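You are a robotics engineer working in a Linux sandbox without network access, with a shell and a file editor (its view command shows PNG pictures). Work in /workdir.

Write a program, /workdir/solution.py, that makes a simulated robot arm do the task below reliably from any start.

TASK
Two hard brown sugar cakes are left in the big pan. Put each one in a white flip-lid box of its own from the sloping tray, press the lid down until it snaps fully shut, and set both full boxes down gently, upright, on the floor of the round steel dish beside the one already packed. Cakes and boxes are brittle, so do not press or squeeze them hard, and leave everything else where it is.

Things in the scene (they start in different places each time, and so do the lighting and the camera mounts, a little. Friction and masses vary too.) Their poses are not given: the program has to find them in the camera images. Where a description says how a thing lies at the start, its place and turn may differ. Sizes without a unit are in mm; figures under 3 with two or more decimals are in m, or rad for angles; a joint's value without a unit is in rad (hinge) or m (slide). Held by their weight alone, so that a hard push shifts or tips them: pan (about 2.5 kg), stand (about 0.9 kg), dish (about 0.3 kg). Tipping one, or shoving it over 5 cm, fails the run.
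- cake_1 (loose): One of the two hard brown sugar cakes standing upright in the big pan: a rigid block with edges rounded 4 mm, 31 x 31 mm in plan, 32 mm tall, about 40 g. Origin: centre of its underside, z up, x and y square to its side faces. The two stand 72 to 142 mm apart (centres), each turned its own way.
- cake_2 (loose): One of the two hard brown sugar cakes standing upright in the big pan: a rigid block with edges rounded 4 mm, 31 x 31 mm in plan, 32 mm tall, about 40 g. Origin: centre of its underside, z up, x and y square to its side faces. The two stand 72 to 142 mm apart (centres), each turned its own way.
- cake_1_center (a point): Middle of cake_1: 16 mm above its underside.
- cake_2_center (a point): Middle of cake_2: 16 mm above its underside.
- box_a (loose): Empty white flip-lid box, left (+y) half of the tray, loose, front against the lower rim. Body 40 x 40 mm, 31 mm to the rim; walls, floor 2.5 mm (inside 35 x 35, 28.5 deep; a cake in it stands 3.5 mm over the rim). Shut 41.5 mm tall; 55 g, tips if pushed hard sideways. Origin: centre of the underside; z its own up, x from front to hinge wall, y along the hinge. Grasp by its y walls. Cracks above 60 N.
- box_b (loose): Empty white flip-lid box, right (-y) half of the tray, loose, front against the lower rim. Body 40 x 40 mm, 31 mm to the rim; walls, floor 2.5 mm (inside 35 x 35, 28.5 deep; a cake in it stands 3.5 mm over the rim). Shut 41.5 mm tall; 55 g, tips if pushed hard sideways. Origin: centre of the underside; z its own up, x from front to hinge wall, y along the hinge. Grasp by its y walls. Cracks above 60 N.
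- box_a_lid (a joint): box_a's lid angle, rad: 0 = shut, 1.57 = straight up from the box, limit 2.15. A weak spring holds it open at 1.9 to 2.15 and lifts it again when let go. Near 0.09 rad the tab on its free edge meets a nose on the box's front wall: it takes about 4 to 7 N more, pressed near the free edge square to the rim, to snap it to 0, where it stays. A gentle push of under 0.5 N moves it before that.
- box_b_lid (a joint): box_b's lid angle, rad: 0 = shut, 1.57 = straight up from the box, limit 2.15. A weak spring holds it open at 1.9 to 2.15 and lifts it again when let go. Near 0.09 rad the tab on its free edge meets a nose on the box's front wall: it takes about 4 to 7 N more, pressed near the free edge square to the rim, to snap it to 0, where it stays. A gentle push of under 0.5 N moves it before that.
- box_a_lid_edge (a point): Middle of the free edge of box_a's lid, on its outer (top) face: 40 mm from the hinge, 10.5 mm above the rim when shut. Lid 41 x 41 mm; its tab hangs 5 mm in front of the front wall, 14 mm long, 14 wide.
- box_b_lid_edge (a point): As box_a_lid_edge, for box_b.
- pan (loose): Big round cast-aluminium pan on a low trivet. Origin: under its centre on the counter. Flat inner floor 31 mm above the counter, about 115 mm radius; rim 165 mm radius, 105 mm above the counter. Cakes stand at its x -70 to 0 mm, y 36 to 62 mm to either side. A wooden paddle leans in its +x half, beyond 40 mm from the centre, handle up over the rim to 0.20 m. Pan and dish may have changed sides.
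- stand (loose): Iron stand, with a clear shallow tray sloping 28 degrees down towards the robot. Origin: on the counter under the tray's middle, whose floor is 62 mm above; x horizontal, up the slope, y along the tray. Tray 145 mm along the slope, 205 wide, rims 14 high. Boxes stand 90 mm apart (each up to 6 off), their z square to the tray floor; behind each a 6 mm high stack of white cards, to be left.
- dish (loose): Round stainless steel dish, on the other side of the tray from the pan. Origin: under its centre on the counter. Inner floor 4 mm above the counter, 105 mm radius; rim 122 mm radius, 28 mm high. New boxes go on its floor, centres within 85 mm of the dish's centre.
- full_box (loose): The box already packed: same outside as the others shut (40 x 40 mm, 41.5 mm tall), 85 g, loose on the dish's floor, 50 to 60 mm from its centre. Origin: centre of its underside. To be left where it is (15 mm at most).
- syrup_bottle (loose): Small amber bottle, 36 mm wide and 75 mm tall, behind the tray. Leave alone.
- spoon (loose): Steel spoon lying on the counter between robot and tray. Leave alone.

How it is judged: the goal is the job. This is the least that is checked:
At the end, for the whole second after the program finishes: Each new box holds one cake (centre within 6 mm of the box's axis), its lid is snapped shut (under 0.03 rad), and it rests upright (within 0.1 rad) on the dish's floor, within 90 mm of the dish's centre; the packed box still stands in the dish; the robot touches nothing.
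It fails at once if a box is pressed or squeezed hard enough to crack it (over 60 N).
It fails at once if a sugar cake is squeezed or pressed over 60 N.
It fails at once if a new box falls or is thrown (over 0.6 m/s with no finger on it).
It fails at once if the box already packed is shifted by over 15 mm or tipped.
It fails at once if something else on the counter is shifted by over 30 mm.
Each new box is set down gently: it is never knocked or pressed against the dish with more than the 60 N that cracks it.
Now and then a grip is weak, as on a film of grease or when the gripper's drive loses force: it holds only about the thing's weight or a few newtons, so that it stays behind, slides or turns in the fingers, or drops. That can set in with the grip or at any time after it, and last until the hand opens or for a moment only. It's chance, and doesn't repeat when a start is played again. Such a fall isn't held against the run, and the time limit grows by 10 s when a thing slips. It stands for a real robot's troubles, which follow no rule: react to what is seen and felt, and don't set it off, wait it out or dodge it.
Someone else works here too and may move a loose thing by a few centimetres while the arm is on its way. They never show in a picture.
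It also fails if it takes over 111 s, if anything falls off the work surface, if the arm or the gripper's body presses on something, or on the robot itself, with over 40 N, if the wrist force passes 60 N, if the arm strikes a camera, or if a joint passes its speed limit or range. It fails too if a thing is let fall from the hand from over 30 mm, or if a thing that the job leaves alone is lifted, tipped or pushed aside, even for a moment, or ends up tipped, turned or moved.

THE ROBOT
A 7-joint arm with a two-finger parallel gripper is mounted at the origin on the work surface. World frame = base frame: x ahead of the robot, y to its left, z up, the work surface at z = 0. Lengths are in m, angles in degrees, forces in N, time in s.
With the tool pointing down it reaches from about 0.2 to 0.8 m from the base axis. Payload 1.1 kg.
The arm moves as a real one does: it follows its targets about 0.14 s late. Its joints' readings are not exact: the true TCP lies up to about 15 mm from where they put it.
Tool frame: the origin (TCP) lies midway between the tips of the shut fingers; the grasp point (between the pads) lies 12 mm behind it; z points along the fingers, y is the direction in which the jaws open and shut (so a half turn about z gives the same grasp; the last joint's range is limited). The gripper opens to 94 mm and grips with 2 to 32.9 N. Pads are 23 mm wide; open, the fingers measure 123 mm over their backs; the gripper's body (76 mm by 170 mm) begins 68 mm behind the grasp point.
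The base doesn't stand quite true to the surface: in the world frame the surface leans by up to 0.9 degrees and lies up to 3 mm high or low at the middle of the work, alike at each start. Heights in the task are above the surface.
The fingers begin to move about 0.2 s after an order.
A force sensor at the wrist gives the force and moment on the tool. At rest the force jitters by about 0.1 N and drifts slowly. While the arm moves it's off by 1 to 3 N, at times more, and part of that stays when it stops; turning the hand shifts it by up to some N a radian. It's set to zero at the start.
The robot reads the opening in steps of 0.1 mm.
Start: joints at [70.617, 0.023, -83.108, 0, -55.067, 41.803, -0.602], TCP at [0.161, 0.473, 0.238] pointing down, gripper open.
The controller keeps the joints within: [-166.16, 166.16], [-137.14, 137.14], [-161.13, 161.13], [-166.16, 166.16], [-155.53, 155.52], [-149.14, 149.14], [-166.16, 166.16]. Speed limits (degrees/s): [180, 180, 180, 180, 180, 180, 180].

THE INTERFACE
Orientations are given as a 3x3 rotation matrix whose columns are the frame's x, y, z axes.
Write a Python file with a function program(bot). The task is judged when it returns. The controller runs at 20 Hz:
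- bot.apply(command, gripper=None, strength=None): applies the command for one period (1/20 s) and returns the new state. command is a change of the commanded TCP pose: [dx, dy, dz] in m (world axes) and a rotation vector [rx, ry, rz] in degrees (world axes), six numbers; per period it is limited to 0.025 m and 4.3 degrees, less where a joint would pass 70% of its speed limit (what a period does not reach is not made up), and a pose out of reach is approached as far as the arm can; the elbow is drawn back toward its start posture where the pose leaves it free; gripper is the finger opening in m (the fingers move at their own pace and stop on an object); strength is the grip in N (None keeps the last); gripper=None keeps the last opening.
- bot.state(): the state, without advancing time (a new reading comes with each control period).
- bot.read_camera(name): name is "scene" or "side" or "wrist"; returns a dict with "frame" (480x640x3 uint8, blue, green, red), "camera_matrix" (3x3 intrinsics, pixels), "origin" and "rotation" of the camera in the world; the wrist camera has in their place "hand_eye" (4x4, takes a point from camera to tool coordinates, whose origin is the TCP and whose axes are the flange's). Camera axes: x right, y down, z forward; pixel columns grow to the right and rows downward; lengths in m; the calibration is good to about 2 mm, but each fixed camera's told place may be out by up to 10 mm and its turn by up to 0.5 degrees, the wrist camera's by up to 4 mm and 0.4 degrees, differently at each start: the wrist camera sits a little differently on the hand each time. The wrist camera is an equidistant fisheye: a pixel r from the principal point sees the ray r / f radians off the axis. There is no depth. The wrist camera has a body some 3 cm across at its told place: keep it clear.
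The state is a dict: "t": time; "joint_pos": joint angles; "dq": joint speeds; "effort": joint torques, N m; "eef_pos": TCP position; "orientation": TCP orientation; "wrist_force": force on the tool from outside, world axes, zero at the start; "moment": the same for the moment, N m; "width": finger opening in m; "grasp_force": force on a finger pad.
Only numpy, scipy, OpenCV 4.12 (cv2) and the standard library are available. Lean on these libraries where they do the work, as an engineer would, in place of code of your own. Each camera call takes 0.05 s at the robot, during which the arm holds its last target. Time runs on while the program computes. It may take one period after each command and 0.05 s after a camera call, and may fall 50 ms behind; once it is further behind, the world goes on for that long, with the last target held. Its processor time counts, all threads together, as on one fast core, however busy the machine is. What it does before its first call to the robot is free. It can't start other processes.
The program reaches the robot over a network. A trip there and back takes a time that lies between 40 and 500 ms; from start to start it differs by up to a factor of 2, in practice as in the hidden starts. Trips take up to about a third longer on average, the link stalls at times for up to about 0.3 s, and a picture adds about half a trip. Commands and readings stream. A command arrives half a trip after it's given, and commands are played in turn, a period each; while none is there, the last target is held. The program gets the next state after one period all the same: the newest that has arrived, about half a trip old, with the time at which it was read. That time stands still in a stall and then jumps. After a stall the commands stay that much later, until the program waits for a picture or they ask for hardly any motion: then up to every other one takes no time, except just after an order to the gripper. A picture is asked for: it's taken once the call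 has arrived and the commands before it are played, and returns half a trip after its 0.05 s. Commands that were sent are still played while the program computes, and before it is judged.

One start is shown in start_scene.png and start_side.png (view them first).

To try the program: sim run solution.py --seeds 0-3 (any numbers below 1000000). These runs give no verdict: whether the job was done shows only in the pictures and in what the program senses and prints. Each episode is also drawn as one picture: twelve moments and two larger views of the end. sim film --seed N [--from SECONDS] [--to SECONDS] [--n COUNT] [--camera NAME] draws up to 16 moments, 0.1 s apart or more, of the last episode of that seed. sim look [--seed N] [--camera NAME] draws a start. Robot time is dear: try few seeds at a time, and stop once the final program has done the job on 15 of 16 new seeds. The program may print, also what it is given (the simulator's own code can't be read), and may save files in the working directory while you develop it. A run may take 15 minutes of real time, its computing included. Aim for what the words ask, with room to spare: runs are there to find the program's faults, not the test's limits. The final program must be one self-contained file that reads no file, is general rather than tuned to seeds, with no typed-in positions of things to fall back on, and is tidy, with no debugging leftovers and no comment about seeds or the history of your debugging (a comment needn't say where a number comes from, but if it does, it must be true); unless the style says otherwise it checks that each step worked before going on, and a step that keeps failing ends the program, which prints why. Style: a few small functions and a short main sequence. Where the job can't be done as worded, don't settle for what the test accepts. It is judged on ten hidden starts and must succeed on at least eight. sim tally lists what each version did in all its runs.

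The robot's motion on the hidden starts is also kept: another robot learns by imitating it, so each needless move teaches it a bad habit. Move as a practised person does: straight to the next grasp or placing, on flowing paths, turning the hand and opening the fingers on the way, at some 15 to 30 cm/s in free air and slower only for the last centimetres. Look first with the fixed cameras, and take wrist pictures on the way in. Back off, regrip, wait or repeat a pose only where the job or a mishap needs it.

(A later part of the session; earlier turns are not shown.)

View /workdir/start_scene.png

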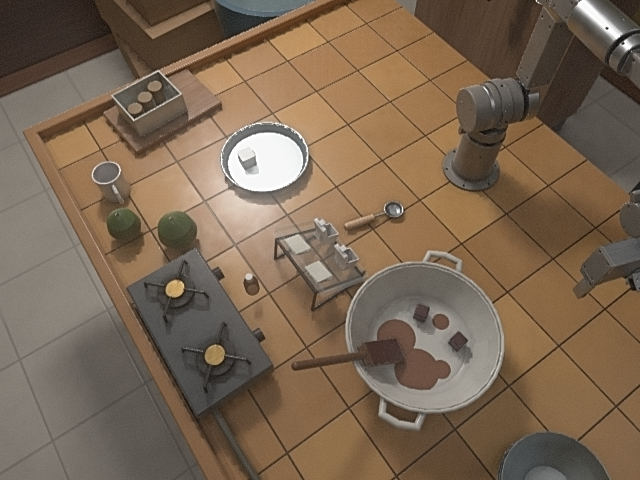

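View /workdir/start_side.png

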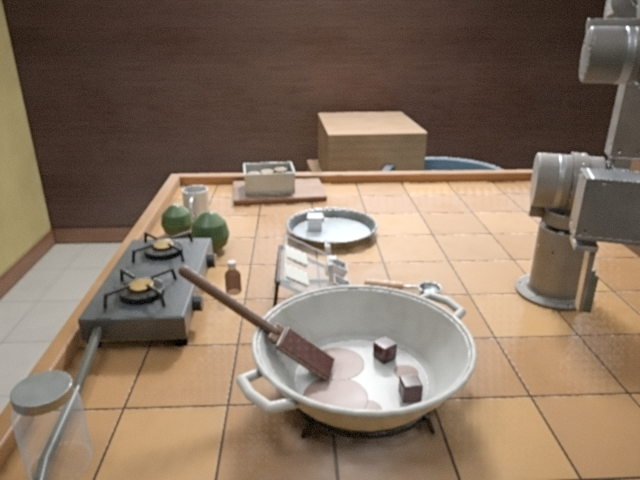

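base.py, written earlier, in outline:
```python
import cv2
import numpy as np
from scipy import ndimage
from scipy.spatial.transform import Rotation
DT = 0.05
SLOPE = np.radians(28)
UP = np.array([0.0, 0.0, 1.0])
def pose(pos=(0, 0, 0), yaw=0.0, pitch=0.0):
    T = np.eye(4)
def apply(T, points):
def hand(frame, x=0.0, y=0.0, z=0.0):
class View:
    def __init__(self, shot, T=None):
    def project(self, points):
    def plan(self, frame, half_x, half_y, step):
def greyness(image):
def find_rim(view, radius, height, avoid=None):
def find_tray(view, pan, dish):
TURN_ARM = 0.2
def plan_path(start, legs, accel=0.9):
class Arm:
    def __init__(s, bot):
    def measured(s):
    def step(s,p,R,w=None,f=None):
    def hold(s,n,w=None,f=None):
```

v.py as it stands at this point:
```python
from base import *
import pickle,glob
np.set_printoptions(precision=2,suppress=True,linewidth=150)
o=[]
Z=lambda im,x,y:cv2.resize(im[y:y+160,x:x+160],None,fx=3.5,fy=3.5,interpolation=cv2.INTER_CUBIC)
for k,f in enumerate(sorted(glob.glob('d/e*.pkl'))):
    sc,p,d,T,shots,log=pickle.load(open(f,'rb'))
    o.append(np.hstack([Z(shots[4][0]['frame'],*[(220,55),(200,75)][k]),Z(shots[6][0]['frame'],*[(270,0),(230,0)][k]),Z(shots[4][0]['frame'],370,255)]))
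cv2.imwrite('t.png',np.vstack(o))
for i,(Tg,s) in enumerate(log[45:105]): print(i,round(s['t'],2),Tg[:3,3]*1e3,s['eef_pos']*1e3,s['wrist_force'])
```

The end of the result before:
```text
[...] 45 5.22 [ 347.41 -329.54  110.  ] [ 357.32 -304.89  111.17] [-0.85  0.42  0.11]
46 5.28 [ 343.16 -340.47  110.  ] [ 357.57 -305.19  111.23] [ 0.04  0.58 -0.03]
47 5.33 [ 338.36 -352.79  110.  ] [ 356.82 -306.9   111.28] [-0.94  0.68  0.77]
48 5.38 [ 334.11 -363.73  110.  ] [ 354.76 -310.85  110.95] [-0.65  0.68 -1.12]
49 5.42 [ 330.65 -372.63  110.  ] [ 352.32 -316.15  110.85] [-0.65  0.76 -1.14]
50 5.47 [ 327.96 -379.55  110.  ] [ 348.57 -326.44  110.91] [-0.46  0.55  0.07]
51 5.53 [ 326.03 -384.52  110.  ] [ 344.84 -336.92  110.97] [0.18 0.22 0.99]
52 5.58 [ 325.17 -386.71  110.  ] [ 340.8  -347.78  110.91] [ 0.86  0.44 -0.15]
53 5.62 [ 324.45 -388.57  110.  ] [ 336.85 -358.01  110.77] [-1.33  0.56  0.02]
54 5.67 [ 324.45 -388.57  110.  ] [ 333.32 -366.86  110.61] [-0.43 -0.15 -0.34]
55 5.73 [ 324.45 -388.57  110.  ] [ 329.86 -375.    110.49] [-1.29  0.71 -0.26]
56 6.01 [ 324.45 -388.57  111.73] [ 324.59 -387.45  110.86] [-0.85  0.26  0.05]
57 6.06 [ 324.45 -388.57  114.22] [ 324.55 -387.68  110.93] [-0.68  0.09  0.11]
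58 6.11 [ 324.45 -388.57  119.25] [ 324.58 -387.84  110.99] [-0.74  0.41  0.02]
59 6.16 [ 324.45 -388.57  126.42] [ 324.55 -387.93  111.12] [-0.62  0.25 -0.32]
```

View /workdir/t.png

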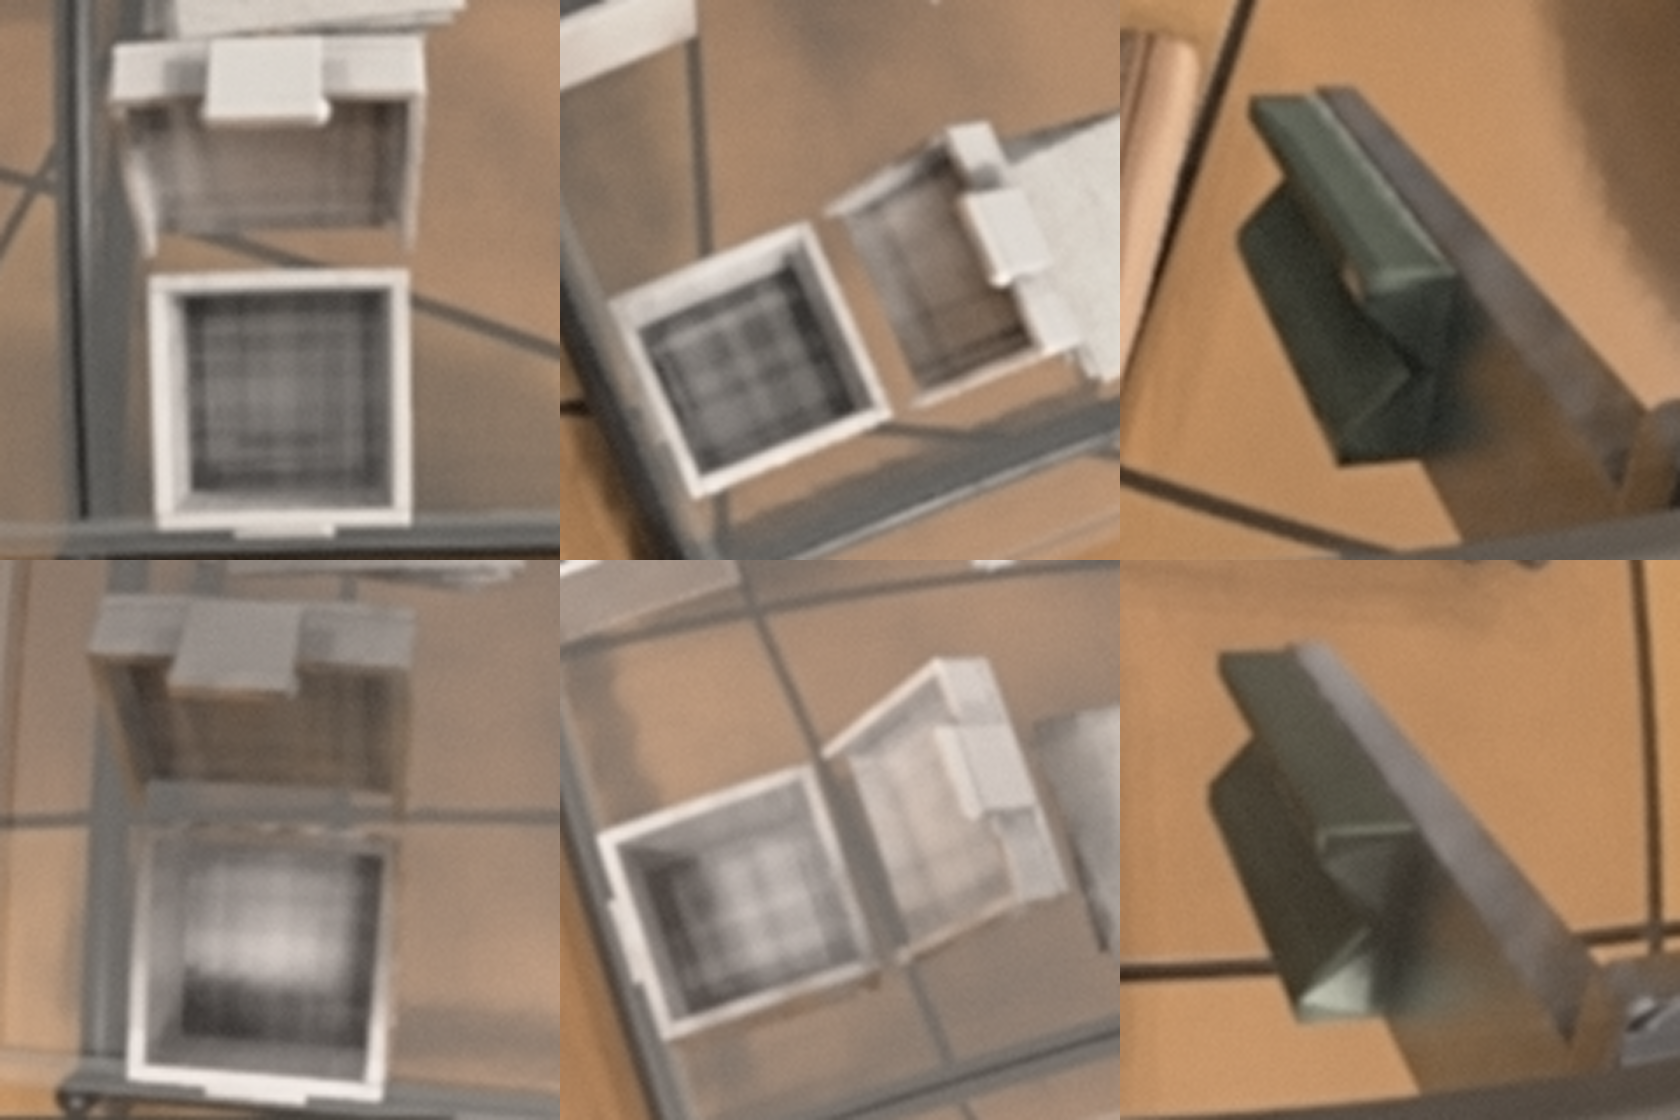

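```bash
cd /workdir; cat > cal.py <<'E'
from base import *
import pickle,glob
from scipy.optimize import least_squares
np.set_printoptions(precision=2,suppress=True,linewidth=150)
def step_at(profile, first):
    """Sub-pixel place of the steepest fall"""
    fall = -ndimage.gaussian_filter1d(profile, 1.0, order=1)
    i = fall[1:-1].argmax() + 1
    a, b, c = fall[i - 1:i + 2]
    return first + i + 0.5 * (a - c) / (a - 2 * b + c)
def marks(image):
    b,g,r=cv2.split(image.astype(np.float32))
    warm=r-b
    top=step_at(np.median(warm[185:270,215:295],1),185)
    rows=slice(int(top)+10,int(top)+30)
    left=step_at(np.median(warm[rows,120:220],0),120)
    right=step_at(-np.median(warm[rows,295:395],0),295)
    pad=cv2.morphologyEx(((r<1.12*g)&(r<100))[255:305,385:430].astype(np.uint8),cv2.MORPH_OPEN,np.ones((5,5)))
    vs,us=np.nonzero(pad); k=(vs+us).argmin(); u,v=us[k]+385,vs[k]+255
    tv=step_at(r[v-7:v+6,u+3:u+11].mean(1),v-7)
    v=int(round(tv))
    tu=step_at(r[v+2:v+5,u-7:u+6].mean(0),u-7)
    return np.array([[left,top],[right,top],[tu,tv]])
M=[];o=[]
for i in range(16):
    s,c=pickle.load(open(f'st/s{i}.pkl','rb')); w=c['wrist']; m=marks(w['frame']); M.append(m)
    z=cv2.resize(w['frame'][260:300,385:425],None,fx=6,fy=6,interpolation=0); cv2.circle(z,tuple(((m[2]-(385,260)+.5)*6).astype(int)),3,(0,0,255),-1); o.append(z)
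cv2.imwrite('t.png',np.vstack([np.hstack(o[i:i+4]) for i in range(0,16,4)]))
M=np.array(M);H=w['hand_eye']
def HE(e):
    T=H.copy();T[:3,3]+=e[:3]*1e-3;T[:3,:3]=Rotation.from_rotvec(e[3:],degrees=True).as_matrix()@H[:3,:3];return T
def res(x):
    P=np.array([[x[0],x[1],x[3]],[x[0],x[2],x[3]],[x[4],x[5],0]])*1e-3
    E=x[6:].reshape(-1,6)
    return np.r_[np.ravel([(View(w,HE(e)).project(P)-m)/.4 for e,m in zip(E,M)]),(E/[1.8,1.8,1.8,.18,.18,.18]).ravel()]
for z in (-95,-100,-105,-110,-115):
    r=least_squares(lambda x:np.r_[res(x),(x[3]-z)*100],np.r_[-55,10,-12,z,-11.5,-47,np.zeros(96)])
    E=r.x[6:].reshape(-1,6);print(r.x[:6],r.cost,E.std(0),np.corrcoef(E[:,0],E[:,4])[0,1],np.corrcoef(E[:,1],E[:,3])[0,1])
    if z==-100: print(np.c_[E,M.reshape(-1,6)])
E
python3 cal.py
```

View /workdir/t.png

```text
Traceback (most recent call last):
  File "/workdir/cal.py", line 26, in <module>
    s,c=pickle.load(open(f'st/s{i}.pkl','rb')); w=c['wrist']; m=marks(w['frame']); M.append(m)
                                                                ~~~~~^^^^^^^^^^^^
  File "/workdir/cal.py", line 19, in marks
    vs,us=np.nonzero(pad); k=(vs+us).argmin(); u,v=us[k]+385,vs[k]+255
                             ~~~~~~~~~~~~~~^^
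ValueError: attempt to get argmin of an empty sequence
```

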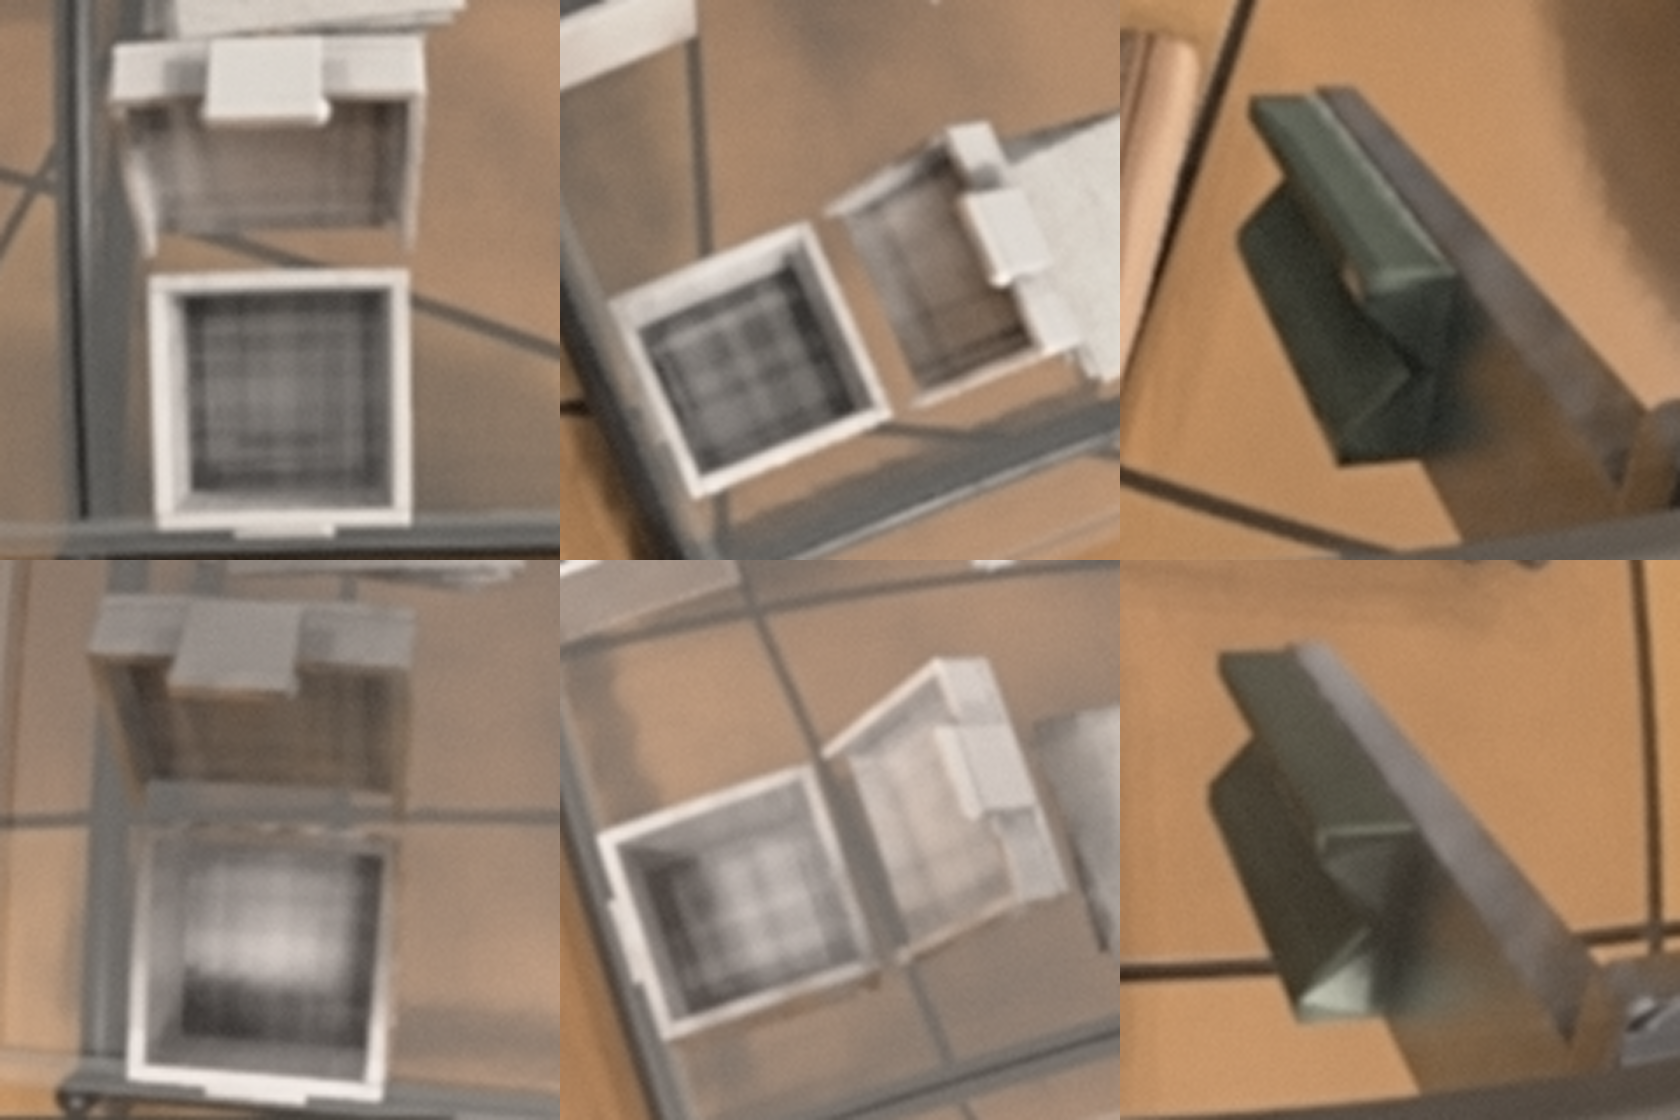

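```bash
cd /workdir; python3 - <<'E'
s=open('cal.py').read()
a=s.index("    pad=cv2");b=s.index("    tv=step")
s=s[:a]+'''    m=cv2.blur(r,(7,7))
    near=lambda dv,du:m[260+dv:305+dv,385+du:430+du]
    corner=np.minimum.reduce([near(-8,0),near(-8,8),near(0,-8),near(8,-5)])-np.maximum(near(0,0),near(3,5))
    v,u=np.add(np.unravel_index(corner.argmax(),corner.shape),(260-4,385-4))
'''+s[b:]
open('cal.py','w').write(s)
E
python3 cal.py
```

View /workdir/t.png

```text
[-53.83  15.51 -13.74 -95.   -10.5  -46.81] 48.44954965078816 [1.79 1.8  1.68 0.16 0.12 0.12] -0.3395331365407221 0.4348422505114012
[ -54.88   13.4   -13.34 -100.    -10.45  -46.85] 41.31876905122045 [1.6  1.6  1.55 0.14 0.11 0.11] 0.08347437465566974 0.0993336664706885
[[ -1.65   1.8    0.66   0.17   0.07  -0.06 178.57 239.07 359.67 239.07 406.2  281.7 ]
 [ -0.91  -2.64   0.11  -0.04  -0.02  -0.07 154.6  233.75 329.73 233.75 397.85 280.62]
 [ -2.34   0.35  -1.19  -0.12  -0.07   0.03 176.59 241.41 350.19 241.41 404.34 282.79]
 [  0.9    0.6    1.4    0.08  -0.01  -0.19 168.45 223.31 352.58 223.31 404.73 277.71]
 [  1.57   0.79  -2.07   0.23   0.17  -0.27 176.53 213.27 350.83 213.27 402.29 272.43]
 [  3.33   1.08  -1.87  -0.09   0.    -0.27 179.13 202.87 355.03 202.87 405.58 270.21]
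 [  0.49   1.33   2.33  -0.04  -0.04  -0.12 171.63 227.69 359.22 227.69 407.75 279.42]
 [  0.66  -1.57   0.43  -0.21  -0.04  -0.12 160.09 223.77 338.43 223.77 401.74 277.78]
 [ -0.29  -1.52   0.38  -0.13  -0.1   -0.09 160.6  230.49 338.27 230.49 401.18 280.13]
 [  0.03   1.38   0.95  -0.13   0.22  -0.02 176.36 227.28 359.15 227.28 408.   277.3 ]
 [ -1.74  -2.2   -2.41   0.07   0.03  -0.08 163.23 235.03 331.46 235.03 396.78 279.96]
 [ -2.37   0.4   -1.95  -0.29  -0.13   0.07 179.82 240.71 351.17 240.71 405.42 282.69]
 [  1.85   0.28   2.25   0.11   0.03  -0.26 163.45 217.58 350.7  217.58 404.25 276.12]
 [  0.01   1.68   1.53  -0.15   0.14  -0.02 176.92 228.77 361.79 228.77 409.05 278.39]
 [ -1.27   1.42   0.35   0.13  -0.02  -0.09 177.   236.51 357.06 236.51 405.49 281.34]
 [  1.74  -3.18   1.83   0.04  -0.25  -0.34 144.34 219.42 325.58 219.42 396.67 278.36]]
[ -55.92   11.29  -12.93 -105.    -10.41  -46.88] 39.00424056353055 [1.41 1.4  1.41 0.15 0.13 0.11] 0.4363546184357461 -0.25995824344594426
[ -56.97    9.17  -12.53 -110.    -10.37  -46.91] 40.76855415652472 [1.23 1.22 1.27 0.17 0.16 0.11] 0.6351402957946989 -0.524784802026401
[ -58.02    7.05  -12.12 -115.    -10.33  -46.94] 45.96248716400287 [1.06 1.04 1.13 0.2  0.2  0.11] 0.7362913319738591 -0.682928065716474
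```

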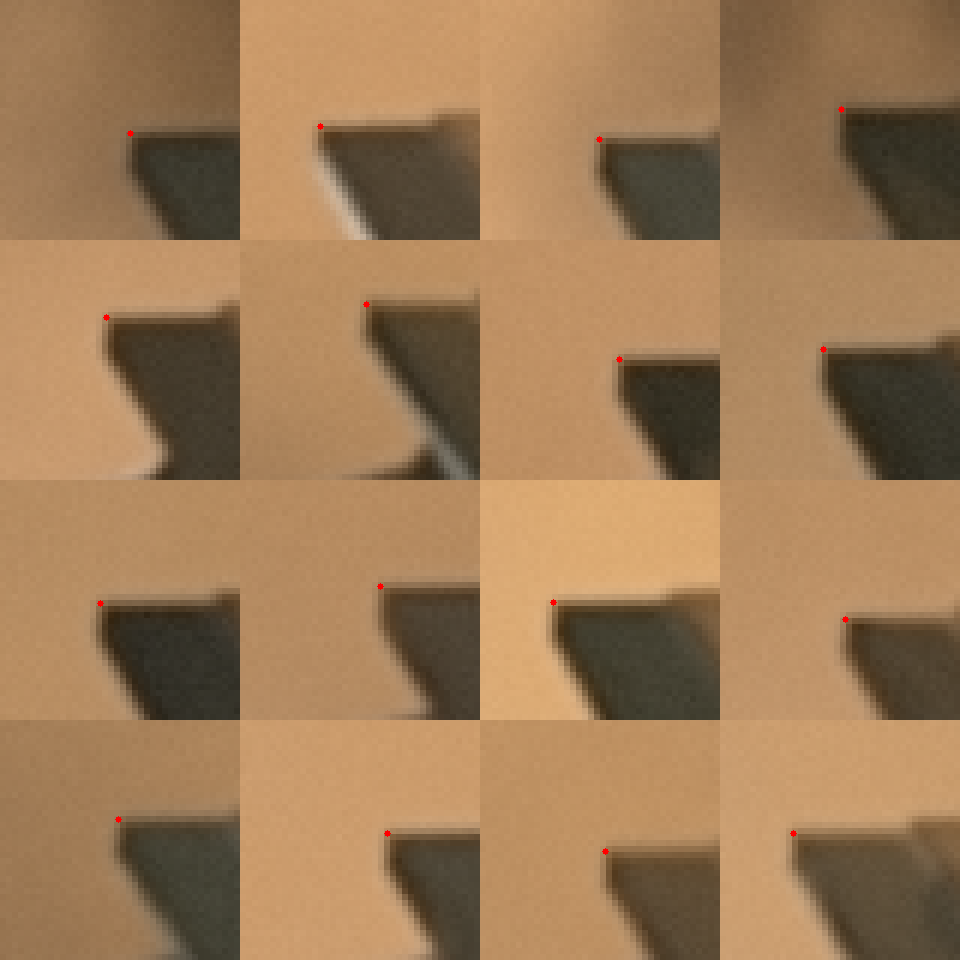

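```bash
cd /workdir; cat > see.py <<'E'
"""Pack two sugar cakes into flip-lid boxes, snap the lids and stand the boxes in the dish."""
import cv2
import numpy as np
from scipy import ndimage, optimize
from scipy.spatial.transform import Rotation

cv2.setNumThreads(1)

UP = np.array([0.0, 0.0, 1.0])
SIDES = np.array([(1.0, 0, 0), (0, 1, 0), (-1, 0, 0), (0, -1, 0)])

# Sizes of the things, in m.
CAKE_HALF, CAKE_TOP, CAKE_ROUND = 0.0155, 0.032, 0.004
BOX_HALF, BOX_WALL, BOX_RIM, BOX_TOP, LID_HALF = 0.020, 0.0025, 0.031, 0.0415, 0.0205
PAN_RADIUS, PAN_RIM, PAN_FLOOR, PAN_FLAT = 0.168, 0.105, 0.031, 0.115
DISH_RADIUS, DISH_RIM, DISH_FLOOR = 0.122, 0.028, 0.004
TRAY_HEIGHT, SLOPE = 0.062, np.radians(28)
BOX_SEATS = [(-0.050, 0.045, 0), (-0.050, -0.045, 0)]  # in the tray's frame

# Parts of the hand that the wrist camera sees, in the tool frame: the left end, right end
# and middle of the bracket's front edge, and the tip corner of the open right pad.
HAND_MARKS = np.array([(-0.055, 0.0133, -0.1), (-0.055, -0.0134, -0.1), (-0.055, 0, -0.1),
                       (-0.0107, -0.047, 0)])


class Failed(Exception):
    """A step that cannot be made to work."""


# ---------------------------------------------------------------- geometry

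def pose(pos=(0, 0, 0), yaw=0.0, pitch=0.0):
    T = np.eye(4)
    T[:3, :3] = Rotation.from_euler("ZY", [yaw, pitch]).as_matrix()
    T[:3, 3] = pos
    return T


def place(T):
    return T[:3, 3]


def heading(T):
    return np.arctan2(-T[0, 1], T[1, 1])


def carry(T, points):
    return np.asarray(points) @ T[:3, :3].T + place(T)


def apart(a, b):
    """Horizontal distance."""
    return np.linalg.norm((a - b)[..., :2], axis=-1)


def hand(frame, x=0.0, y=0.0, z=0.0):
    """Tool pose at a point of a frame, pointing down its z, the camera on its +x side."""
    return frame @ pose((x, y, z), pitch=np.pi)


def square(half, z, span, count=12):
    """Points along the four sides of a square: side, point, xyz."""
    along = np.linspace(-span, span, count)[:, None]
    return half * SIDES[:, None] + along * np.cross(UP, SIDES)[:, None] + z * UP


# ---------------------------------------------------------------- vision

class View:
    """A picture and where it was taken from; the wrist camera's pose has to be given."""

    def __init__(self, shot, wrist_pose=None):
        self.image, self.K = shot["frame"].astype(np.float32), shot["camera_matrix"]
        self.fisheye = wrist_pose is not None
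        self.origin = place(wrist_pose) if self.fisheye else shot["origin"]
        self.axes = wrist_pose[:3, :3] if self.fisheye else shot["rotation"]

    def project(self, points):
        p = (points - self.origin) @ self.axes
        r = np.hypot(p[..., 0], p[..., 1]) + 1e-12
        scale = np.arctan2(r, p[..., 2]) / r if self.fisheye else 1 / p[..., 2]
        return p[..., :2] * scale[..., None] * self.K[0, 0] + self.K[:2, 2]

    def sample(self, image, points):
        return cv2.remap(image, self.project(points).astype(np.float32), None, cv2.INTER_LINEAR,
                         borderMode=cv2.BORDER_REPLICATE)


def blur(image, sigma):
    return cv2.GaussianBlur(image, (0, 0), sigma)


def ramp(value, zero, one):
    return np.clip((value - zero) / (one - zero), 0, 1)


def grid(frame, z, half_x, half_y, step):
    x, y = np.mgrid[-half_x:half_x:step, -half_y:half_y:step]
    return carry(frame, np.dstack([x, y, np.full_like(x, z)]))


def greyness(image):
    blue, _, red = cv2.split(blur(image, 0.7) + 5)
    return ramp(blue / red, 0.65, 0.87)


def cakeness(image):
    """1 on the cakes' purplish brown, 0 on grey metal and on orange syrup and tiles."""
    blue, green, red = cv2.split(blur(image, 0.8))
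    return ramp(red - green, 6, 14) * ramp((green - blue) / np.maximum(red - green, 1), 0.5, 0.25)


def steepest_fall(profile, first):
    fall = -ndimage.gaussian_filter1d(profile, 1.0, order=1)
    i = fall[1:-1].argmax() + 1
    a, b, c = fall[i - 1:i + 2]
    return first + i + 0.5 * (a - c) / (a - 2 * b + c)


def calibrate_wrist(shot):
    """Correct the told hand-eye pose by where the bracket and the open pad show."""
    blue, _, red = cv2.split(shot["frame"].astype(np.float32))
    warm = red - blue
    top = steepest_fall(np.median(warm[185:270, 215:295], axis=1), 185)
    across = np.median(warm[int(top) + 10:int(top) + 30], axis=0)
    left, right = steepest_fall(across[120:220], 120), steepest_fall(-across[295:395], 295)

    mean = cv2.blur(red, (7, 7))
    near = [mean[260 + dv:305 + dv, 385 + du:430 + du]
            for dv, du in ((0, 0), (3, 5), (-8, 0), (-8, 8), (0, -8), (8, -5))]
    corner = np.min(near[2:], axis=0) - np.max(near[:2], axis=0)
    v, u = np.add(np.unravel_index(corner.argmax(), corner.shape), (256, 381))
    pad_v = steepest_fall(red[v - 7:v + 6, u + 3:u + 11].mean(1), v - 7)
    pad_u = steepest_fall(red[round(pad_v) + 2:round(pad_v) + 5, u - 7:u + 6].mean(0), u - 7)

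    view = View(shot, shot["hand_eye"])

    def mount(error):
        T = pose(error[:3] * 0.002)
        T[:3, :3] = Rotation.from_rotvec(error[3:] * 0.003).as_matrix()
        return shot["hand_eye"] @ T

    def misfit(error):
        view.origin, view.axes = place(mount(error)), mount(error)[:3, :3]
        seen = view.project(HAND_MARKS).ravel()[[0, 2, 5, 6, 7]]
        return np.r_[(seen - (left, right, top, pad_u, pad_v)) / 0.4, error]

    return mount(optimize.least_squares(misfit, np.zeros(6), loss="soft_l1", f_scale=2).x)


def find_round(view, radius, height, points, allowed=True):
    """Centre of the grey vessel whose rim lies on the given grid, and how clear it is."""
    step = apart(points[0, 0], points[0, 1])
    n = int((radius + 0.016) / step) + 1
    r = np.hypot(*np.mgrid[-n:n + 1, -n:n + 1]) * step - radius
    inside, outside = (r < 0) & (r > -0.016), (r > 0) & (r < 0.016)
    score = allowed * cv2.filter2D(greyness(view.sample(view.image, points)), -1,
                                   inside / inside.sum() - outside / outside.sum())
    return points.reshape(-1, 3)[score.argmax()] - height * UP, score.max()


def find_tray(view, pan, dish):
    """Frame of the tray's floor, from the four white patches of its boxes and cards."""
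    white = view.image[..., 0] * greyness(view.image)
    patches = blur(white, 4) - blur(white, 10)
    spots = [(x, y, z) for x, z in ((-0.035, 0.045), (0.040, 0.006)) for y in (-0.045, 0.045)]
    centres = grid(pose((pan + dish) / 2), TRAY_HEIGHT, 0.2, 0.2, 0.004).reshape(-1, 3)
    centres = centres[(apart(centres, pan) > 0.23) & (apart(centres, dish) > 0.19)]
    found = []
    for yaw in np.radians(np.arange(-36, 37, 2)):
        seen = view.sample(patches, centres[:, None] + carry(pose(yaw=yaw, pitch=-SLOPE), spots))
        score = seen.mean(1) + seen.min(1)
        found.append((score.max(), pose(centres[score.argmax()], yaw, -SLOPE)))
    return max(found, key=lambda f: f[0])


def scan(view, layers, frame, z, reach, step, yaws, rate):
    """Try a pattern at every place and turn on a plane.

    rate(mean) scores all places at once; mean(points) gives the layers' averages over points of
    the pattern. Returns the best local peaks as (score, pose), best first.
    """
    points = grid(frame, z, reach, reach, step)
    margin = int(0.04 / step)
    planes = np.pad([view.sample(layer, points) for layer in layers],
                    ((0, 0), (margin, margin), (margin, margin)), "edge")
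    size, scores = len(points), []
    for yaw in yaws:
        turn = pose(yaw=yaw)

        def mean(pattern):
            cells = np.rint(carry(turn, pattern.reshape(-1, 3)) / step).astype(int) + margin
            return sum(planes[:, i:i + size, j:j + size] for i, j, _ in cells) / len(cells)

        scores.append(rate(mean))
    best, turn = np.max(scores, axis=0), np.argmax(scores, axis=0)
    peaks = np.argwhere((best == ndimage.maximum_filter(best, int(0.04 / step))) & (best > 0))
    peaks = sorted(map(tuple, peaks), key=lambda p: -best[p])[:6]
    return [(best[p], frame @ pose((*(np.array(p) * step - reach), 0), yaws[turn[p]])) for p in peaks]


def refine(view, guess, score, depth=True):
    """Shift and turn a pose about the vertical, and along the line of sight, to its best score."""
    ray = place(guess) - view.origin + 0.03 * guess[:3, 2]
    shifts = np.array([guess[:3, 0], guess[:3, 1], 4 * depth * ray / np.linalg.norm(ray)]) * 0.001

    def moved(q):
        T = pose(yaw=0.03 * q[3]) @ guess
        T[:3, 3] = place(guess) + q[:3] @ shifts + 0.03 * (guess[:3, 2] - T[:3, 2])
        return T

    fit = optimize.minimize(lambda q: -score(moved(q)), np.zeros(4), method="Nelder-Mead", options=dict(
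        initial_simplex=np.vstack([np.zeros(4), np.eye(4)]) - 0.2, xatol=0.03, fatol=1, maxfev=200))
    return -fit.fun, moved(fit.x)


def soft(contrast):
    """Squash a contrast, so that one strong edge cannot outvote the others."""
    return np.arcsinh(contrast / 4)


def cake_shade(view):
    """A blend of the colours in which a cake is darker than pan, syrup, tiles and shadows."""
    return blur(2.5 * view.image[..., 1] - 1.5 * view.image[..., 0], 0.8)


def find_cakes(view, floor, reach):
    """Rough poses of cake-sized, cake-coloured squares standing on a floor."""
    def rate(mean):
        inner = np.array([mean(side) for side in square(0.0125, 0, 0.010, 3)])
        outer = np.array([mean(side) for side in square(0.0195, 0, 0.010, 3)])
        around = np.array([mean(side)[0] for side in square(0.029, 0, 0.008, 2)])
        colour = (3 * inner[:, 0].mean(0) + mean(square(0.005, 0, 0, 1))[0]) / 4 - around.max(0)
        return colour * (1 + np.maximum(soft(outer[:, 1] - inner[:, 1]).mean(0), 0)) / 4

    return scan(view, [cakeness(view.image), cake_shade(view)], floor, 0.022, reach, 0.002,
                np.radians(np.arange(0, 90, 10)), rate)


def fit_cake(view, guess):
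    """Fit the outline of the rounded block to the picture."""
    shade = cake_shade(view)
    cores = np.array([square(CAKE_HALF - CAKE_ROUND, z, 0.010) for z in (CAKE_TOP - CAKE_ROUND, CAKE_ROUND)])
    along = np.cross(UP, SIDES)

    def fitted(start, gap):
        eye = carry(np.linalg.inv(start), view.origin)
        core = cores[(SIDES @ eye > CAKE_HALF).astype(int), range(4)]
        normal = np.cross(along, eye - core.mean(1))
        normal = (normal / np.linalg.norm(normal, axis=1, keepdims=True))[:, None]
        points = np.vstack([core + (CAKE_ROUND + gap) * normal, core + (CAKE_ROUND - gap) * normal])

        def score(T):
            outer, inner = view.sample(shade, carry(T, points)).reshape(2, -1, 4).mean(2)
            return soft(outer - inner).mean()

        return refine(view, start, score)

    return fitted(fitted(guess, 0.0015)[1], 0.0005)


def fit_open_box(view, guess, reach):
    """Find an open box near the guess by its rim: a bright square line."""
    light = blur(view.image[..., 0], 0.7)
    middle = BOX_HALF - BOX_WALL / 2

    def rate(mean):
        inner, rim, outer = (np.array([mean(side)[0] for side in square(middle + d, 0, 0.015, 4)])
                             for d in (-0.003, 0, 0.003))
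        return (soft(rim - outer) + soft(rim - inner) + soft(rim - np.maximum(inner, outer))).mean(0)

    def fitted(start, gap):
        halves = (BOX_HALF - gap, BOX_HALF - BOX_WALL + gap, BOX_HALF + gap, BOX_HALF - BOX_WALL - gap)
        points = np.vstack([square(half, BOX_RIM, 0.016) for half in halves])

        def score(T):
            on, off = view.sample(light, carry(T, points)).reshape(2, -1, 3).mean(2)
            return soft(on - off).mean()

        return refine(view, start, score)

    rough = scan(view, [light], guess, BOX_RIM, reach + 0.024, 0.001, np.radians(np.arange(-12, 13, 4)), rate)
    print([round(float(r[0]),2) for r in rough])
    start = pose(place(rough[0][1]), heading(rough[0][1]), -SLOPE)
    start[:3, 3] += BOX_RIM * (rough[0][1][:3, 2] - start[:3, 2])
    return fitted(fitted(start, 0.0012)[1], 0.0005)
E
cat > v.py <<'E'
from see import *
import pickle,glob,time
np.set_printoptions(precision=1,suppress=True,linewidth=150)
def crop(v,T,halves,z,n=50,k=3):
    c=v.project(carry(T,[0,0,z])).astype(int)
    im=cv2.getRectSubPix(v.image.astype('u1'),(2*n+1,2*n+1),tuple(map(float,c))); im=cv2.resize(im,None,fx=k,fy=k,interpolation=2)
    for h in halves:
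        for p in v.project(carry(T,square(h,z,h*.8,6))).reshape(-1,2): cv2.circle(im,tuple(((p-c+n+.5)*k).astype(int)),1,(0,255,0),-1)
    return im
def sheet(o,n,f='t.png'):
    o=o+[o[0]*0]*(-len(o)%n); cv2.imwrite(f,np.vstack([np.hstack(o[i:i+n]) for i in range(0,len(o),n)]))
if __name__=='__main__':
  o=[]
  for k,f in enumerate(sorted(glob.glob('d/e*.pkl'))):
    sc,p,d,T,shots,log=pickle.load(open(f,'rb'))
    H=calibrate_wrist(pickle.load(open(f'st/s{k}.pkl','rb'))[1]['wrist'])
    V=[View(s[0],s[1]@H) for s in shots]
    for v in V[:3]:
        t=time.time();c=find_cakes(v,pose(p+PAN_FLOOR*UP),.14);print([round(float(a),2) for a,b in c],time.time()-t)
        for a,b in sorted(c[:2],key=lambda c:c[1][1,3]):
            t=time.time();s,C=fit_cake(v,b);print('  ',round(s,2),place(C)*1e3,round(np.degrees(heading(C))%90,1),time.time()-t);o.append(crop(v,C,[.0155],.028))
    T=find_tray(View(sc),p,d)[1]
    for seat in BOX_SEATS:
        print('guess',carry(T,seat)*1e3,np.degrees(heading(T)))
        for v in V[3:6]:
            t=time.time();s,C=fit_open_box(v,T@pose(seat),.04);print('  ',round(s,2),place(C)*1e3,round(np.degrees(heading(C)),1),time.time()-t);o.append(crop(v,C,[.02,.0175],.031))
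  sheet(o,6)
  o=[]
  for i in range(16):
    v=View(pickle.load(open(f'st/s{i}.pkl','rb'))[1]['scene'])
    p,_=find_round(v,PAN_RADIUS,PAN_RIM,grid(pose((.45,0,0)),PAN_RIM,.42,.72,.004))
    c=find_cakes(v,pose(p+PAN_FLOOR*UP),.14);print(i,[round(float(a),2) for a,b in c])
    o+=[crop(v,b,[.0155],.03,20,5) for a,b in c[:2]]
  sheet(o,8,'t2.png')
E
python3 v.py
```

View /workdir/t.png

View /workdir/t2.png

```text
[1.06, 1.0, 0.03, 0.02, 0.02, 0.02] 0.02557826042175293
   1.75 [385.2 289.7  34. ] 59.9 0.013397455215454102
   1.67 [340.5 404.6  28.9] 28.1 0.00981283187866211
[1.1, 0.93, 0.04, 0.02, 0.02, 0.02] 0.019147634506225586
   1.82 [383.2 295.1  40. ] 60.9 0.008825063705444336
   2.45 [338.8 403.8  26.5] 27.5 0.008480072021484375
[1.04, 0.93, 0.03, 0.01, 0.01, 0.01] 0.01618361473083496
   2.4 [383.1 288.5  30.6] 59.6 0.010558366775512695
   1.75 [351.9 384.5  68.2] 58.3 0.011332273483276367
guess [459.4  77.2  38.5] 24.0
[10.11, 4.71, 4.47, 4.23, 3.77, 3.2]
   2.54 [471.7  74.5  51.6] 21.5 0.01761627197265625
[11.07, 5.06, 4.36, 3.38]
   3.12 [471.4  82.1  44.9] 21.9 0.01570582389831543
[8.36, 6.22, 4.27, 4.15, 3.97, 3.89]
   2.36 [473.3  75.1  50.2] 21.7 0.017304182052612305
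guess [496.   -5.1  38.5] 24.0
[10.69, 5.34, 5.11, 3.32, 3.32, 3.08]
   2.98 [507.8 -10.   47. ] 21.8 0.01577281951904297
[11.15, 4.86, 3.9, 3.9, 3.57]
   3.22 [506.9  -4.5  44.2] 22.0 0.01763129234313965
[10.75, 5.11, 4.65, 4.09, 3.65, 3.63]
   2.9 [509.1 -10.4  48. ] 22.4 0.01684713363647461
[0.88, 0.76, 0.09, 0.04, 0.02, 0.0] 0.014867544174194336
   1.75 [ 382.1 -435.9   64.1] 49.2 0.013826131820678711
   1.84 [ 392.4 -331.8   15.7] 80.1 0.011472702026367188
[0.89, 0.75, 0.12, 0.08, 0.04, 0.03] 0.014074087142944336
   2.07 [ 384.9 -427.4   54.5] 50.0 0.013803958892822266
   2.38 [ 391.4 -328.2   26. ] 78.4 0.012809514999389648
[1.0, 0.9, 0.05, 0.02, 0.02, 0.01] 0.014990568161010742
   2.25 [ 377.5 -446.    23.9] 49.5 0.012339353561401367
   2.11 [ 389.9 -335.6   41.3] 89.1 0.013919591903686523
guess [477.1  -2.   38.5] -3.999999999999999
[10.38, 4.47, 2.57, 2.46]
   2.82 [472.3   5.8  42.8] -3.8 0.016388893127441406
[7.35, 4.41, 4.08, 3.77, 2.66, 2.4]
   2.05 [472.3   4.1  47.9] -4.4 0.017270565032958984
[4.36, 4.19, 4.07, 4.05, 3.65, 3.49]
   1.88 [470.7  -3.3  51.6] -4.4 0.018519163131713867
guess [470.8 -91.8  38.5] -3.999999999999999
[9.41, 6.07, 4.25, 4.12, 4.07, 2.64]
   2.47 [463.3 -87.9  45.2] -4.7 0.0180511474609375
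[10.85, 5.04, 4.53, 3.74]
   3.11 [464.8 -88.7  44.8] -5.2 0.01651477813720703
[6.61, 4.6, 4.39, 3.28, 2.9, 2.77]
   1.62 [450.5 -92.7  38.3] -6.3 0.017754316329956055
0 [0.55, 0.53, 0.13, 0.01, 0.01, 0.01]
1 [0.78, 0.72, 0.16, 0.13, 0.02, 0.0]
2 [0.93, 0.74, 0.06, 0.06, 0.04, 0.01]
3 [0.77, 0.76, 0.13, 0.1, 0.01, 0.0]
4 [0.72, 0.63, 0.09, 0.08, 0.02, 0.02]
5 [0.74, 0.62, 0.18, 0.14, 0.1, 0.01]
6 [0.8, 0.77, 0.21, 0.19, 0.01, 0.0]
7 [0.89, 0.6, 0.17, 0.14, 0.06, 0.01]
8 [0.63, 0.57, 0.14, 0.13, 0.01, 0.0]
9 [0.65, 0.58, 0.51, 0.09, 0.08, 0.02]
10 [0.76, 0.61, 0.11, 0.11, 0.02, 0.01]
11 [0.99, 0.76, 0.18, 0.04, 0.02, 0.01]
12 [0.7, 0.34, 0.09, 0.06, 0.03]
13 [0.3, 0.23, 0.18, 0.13, 0.03, 0.03]
14 [0.44, 0.26, 0.25, 0.17, 0.07, 0.02]
15 [0.81, 0.67, 0.06, 0.04, 0.03, 0.02]
```

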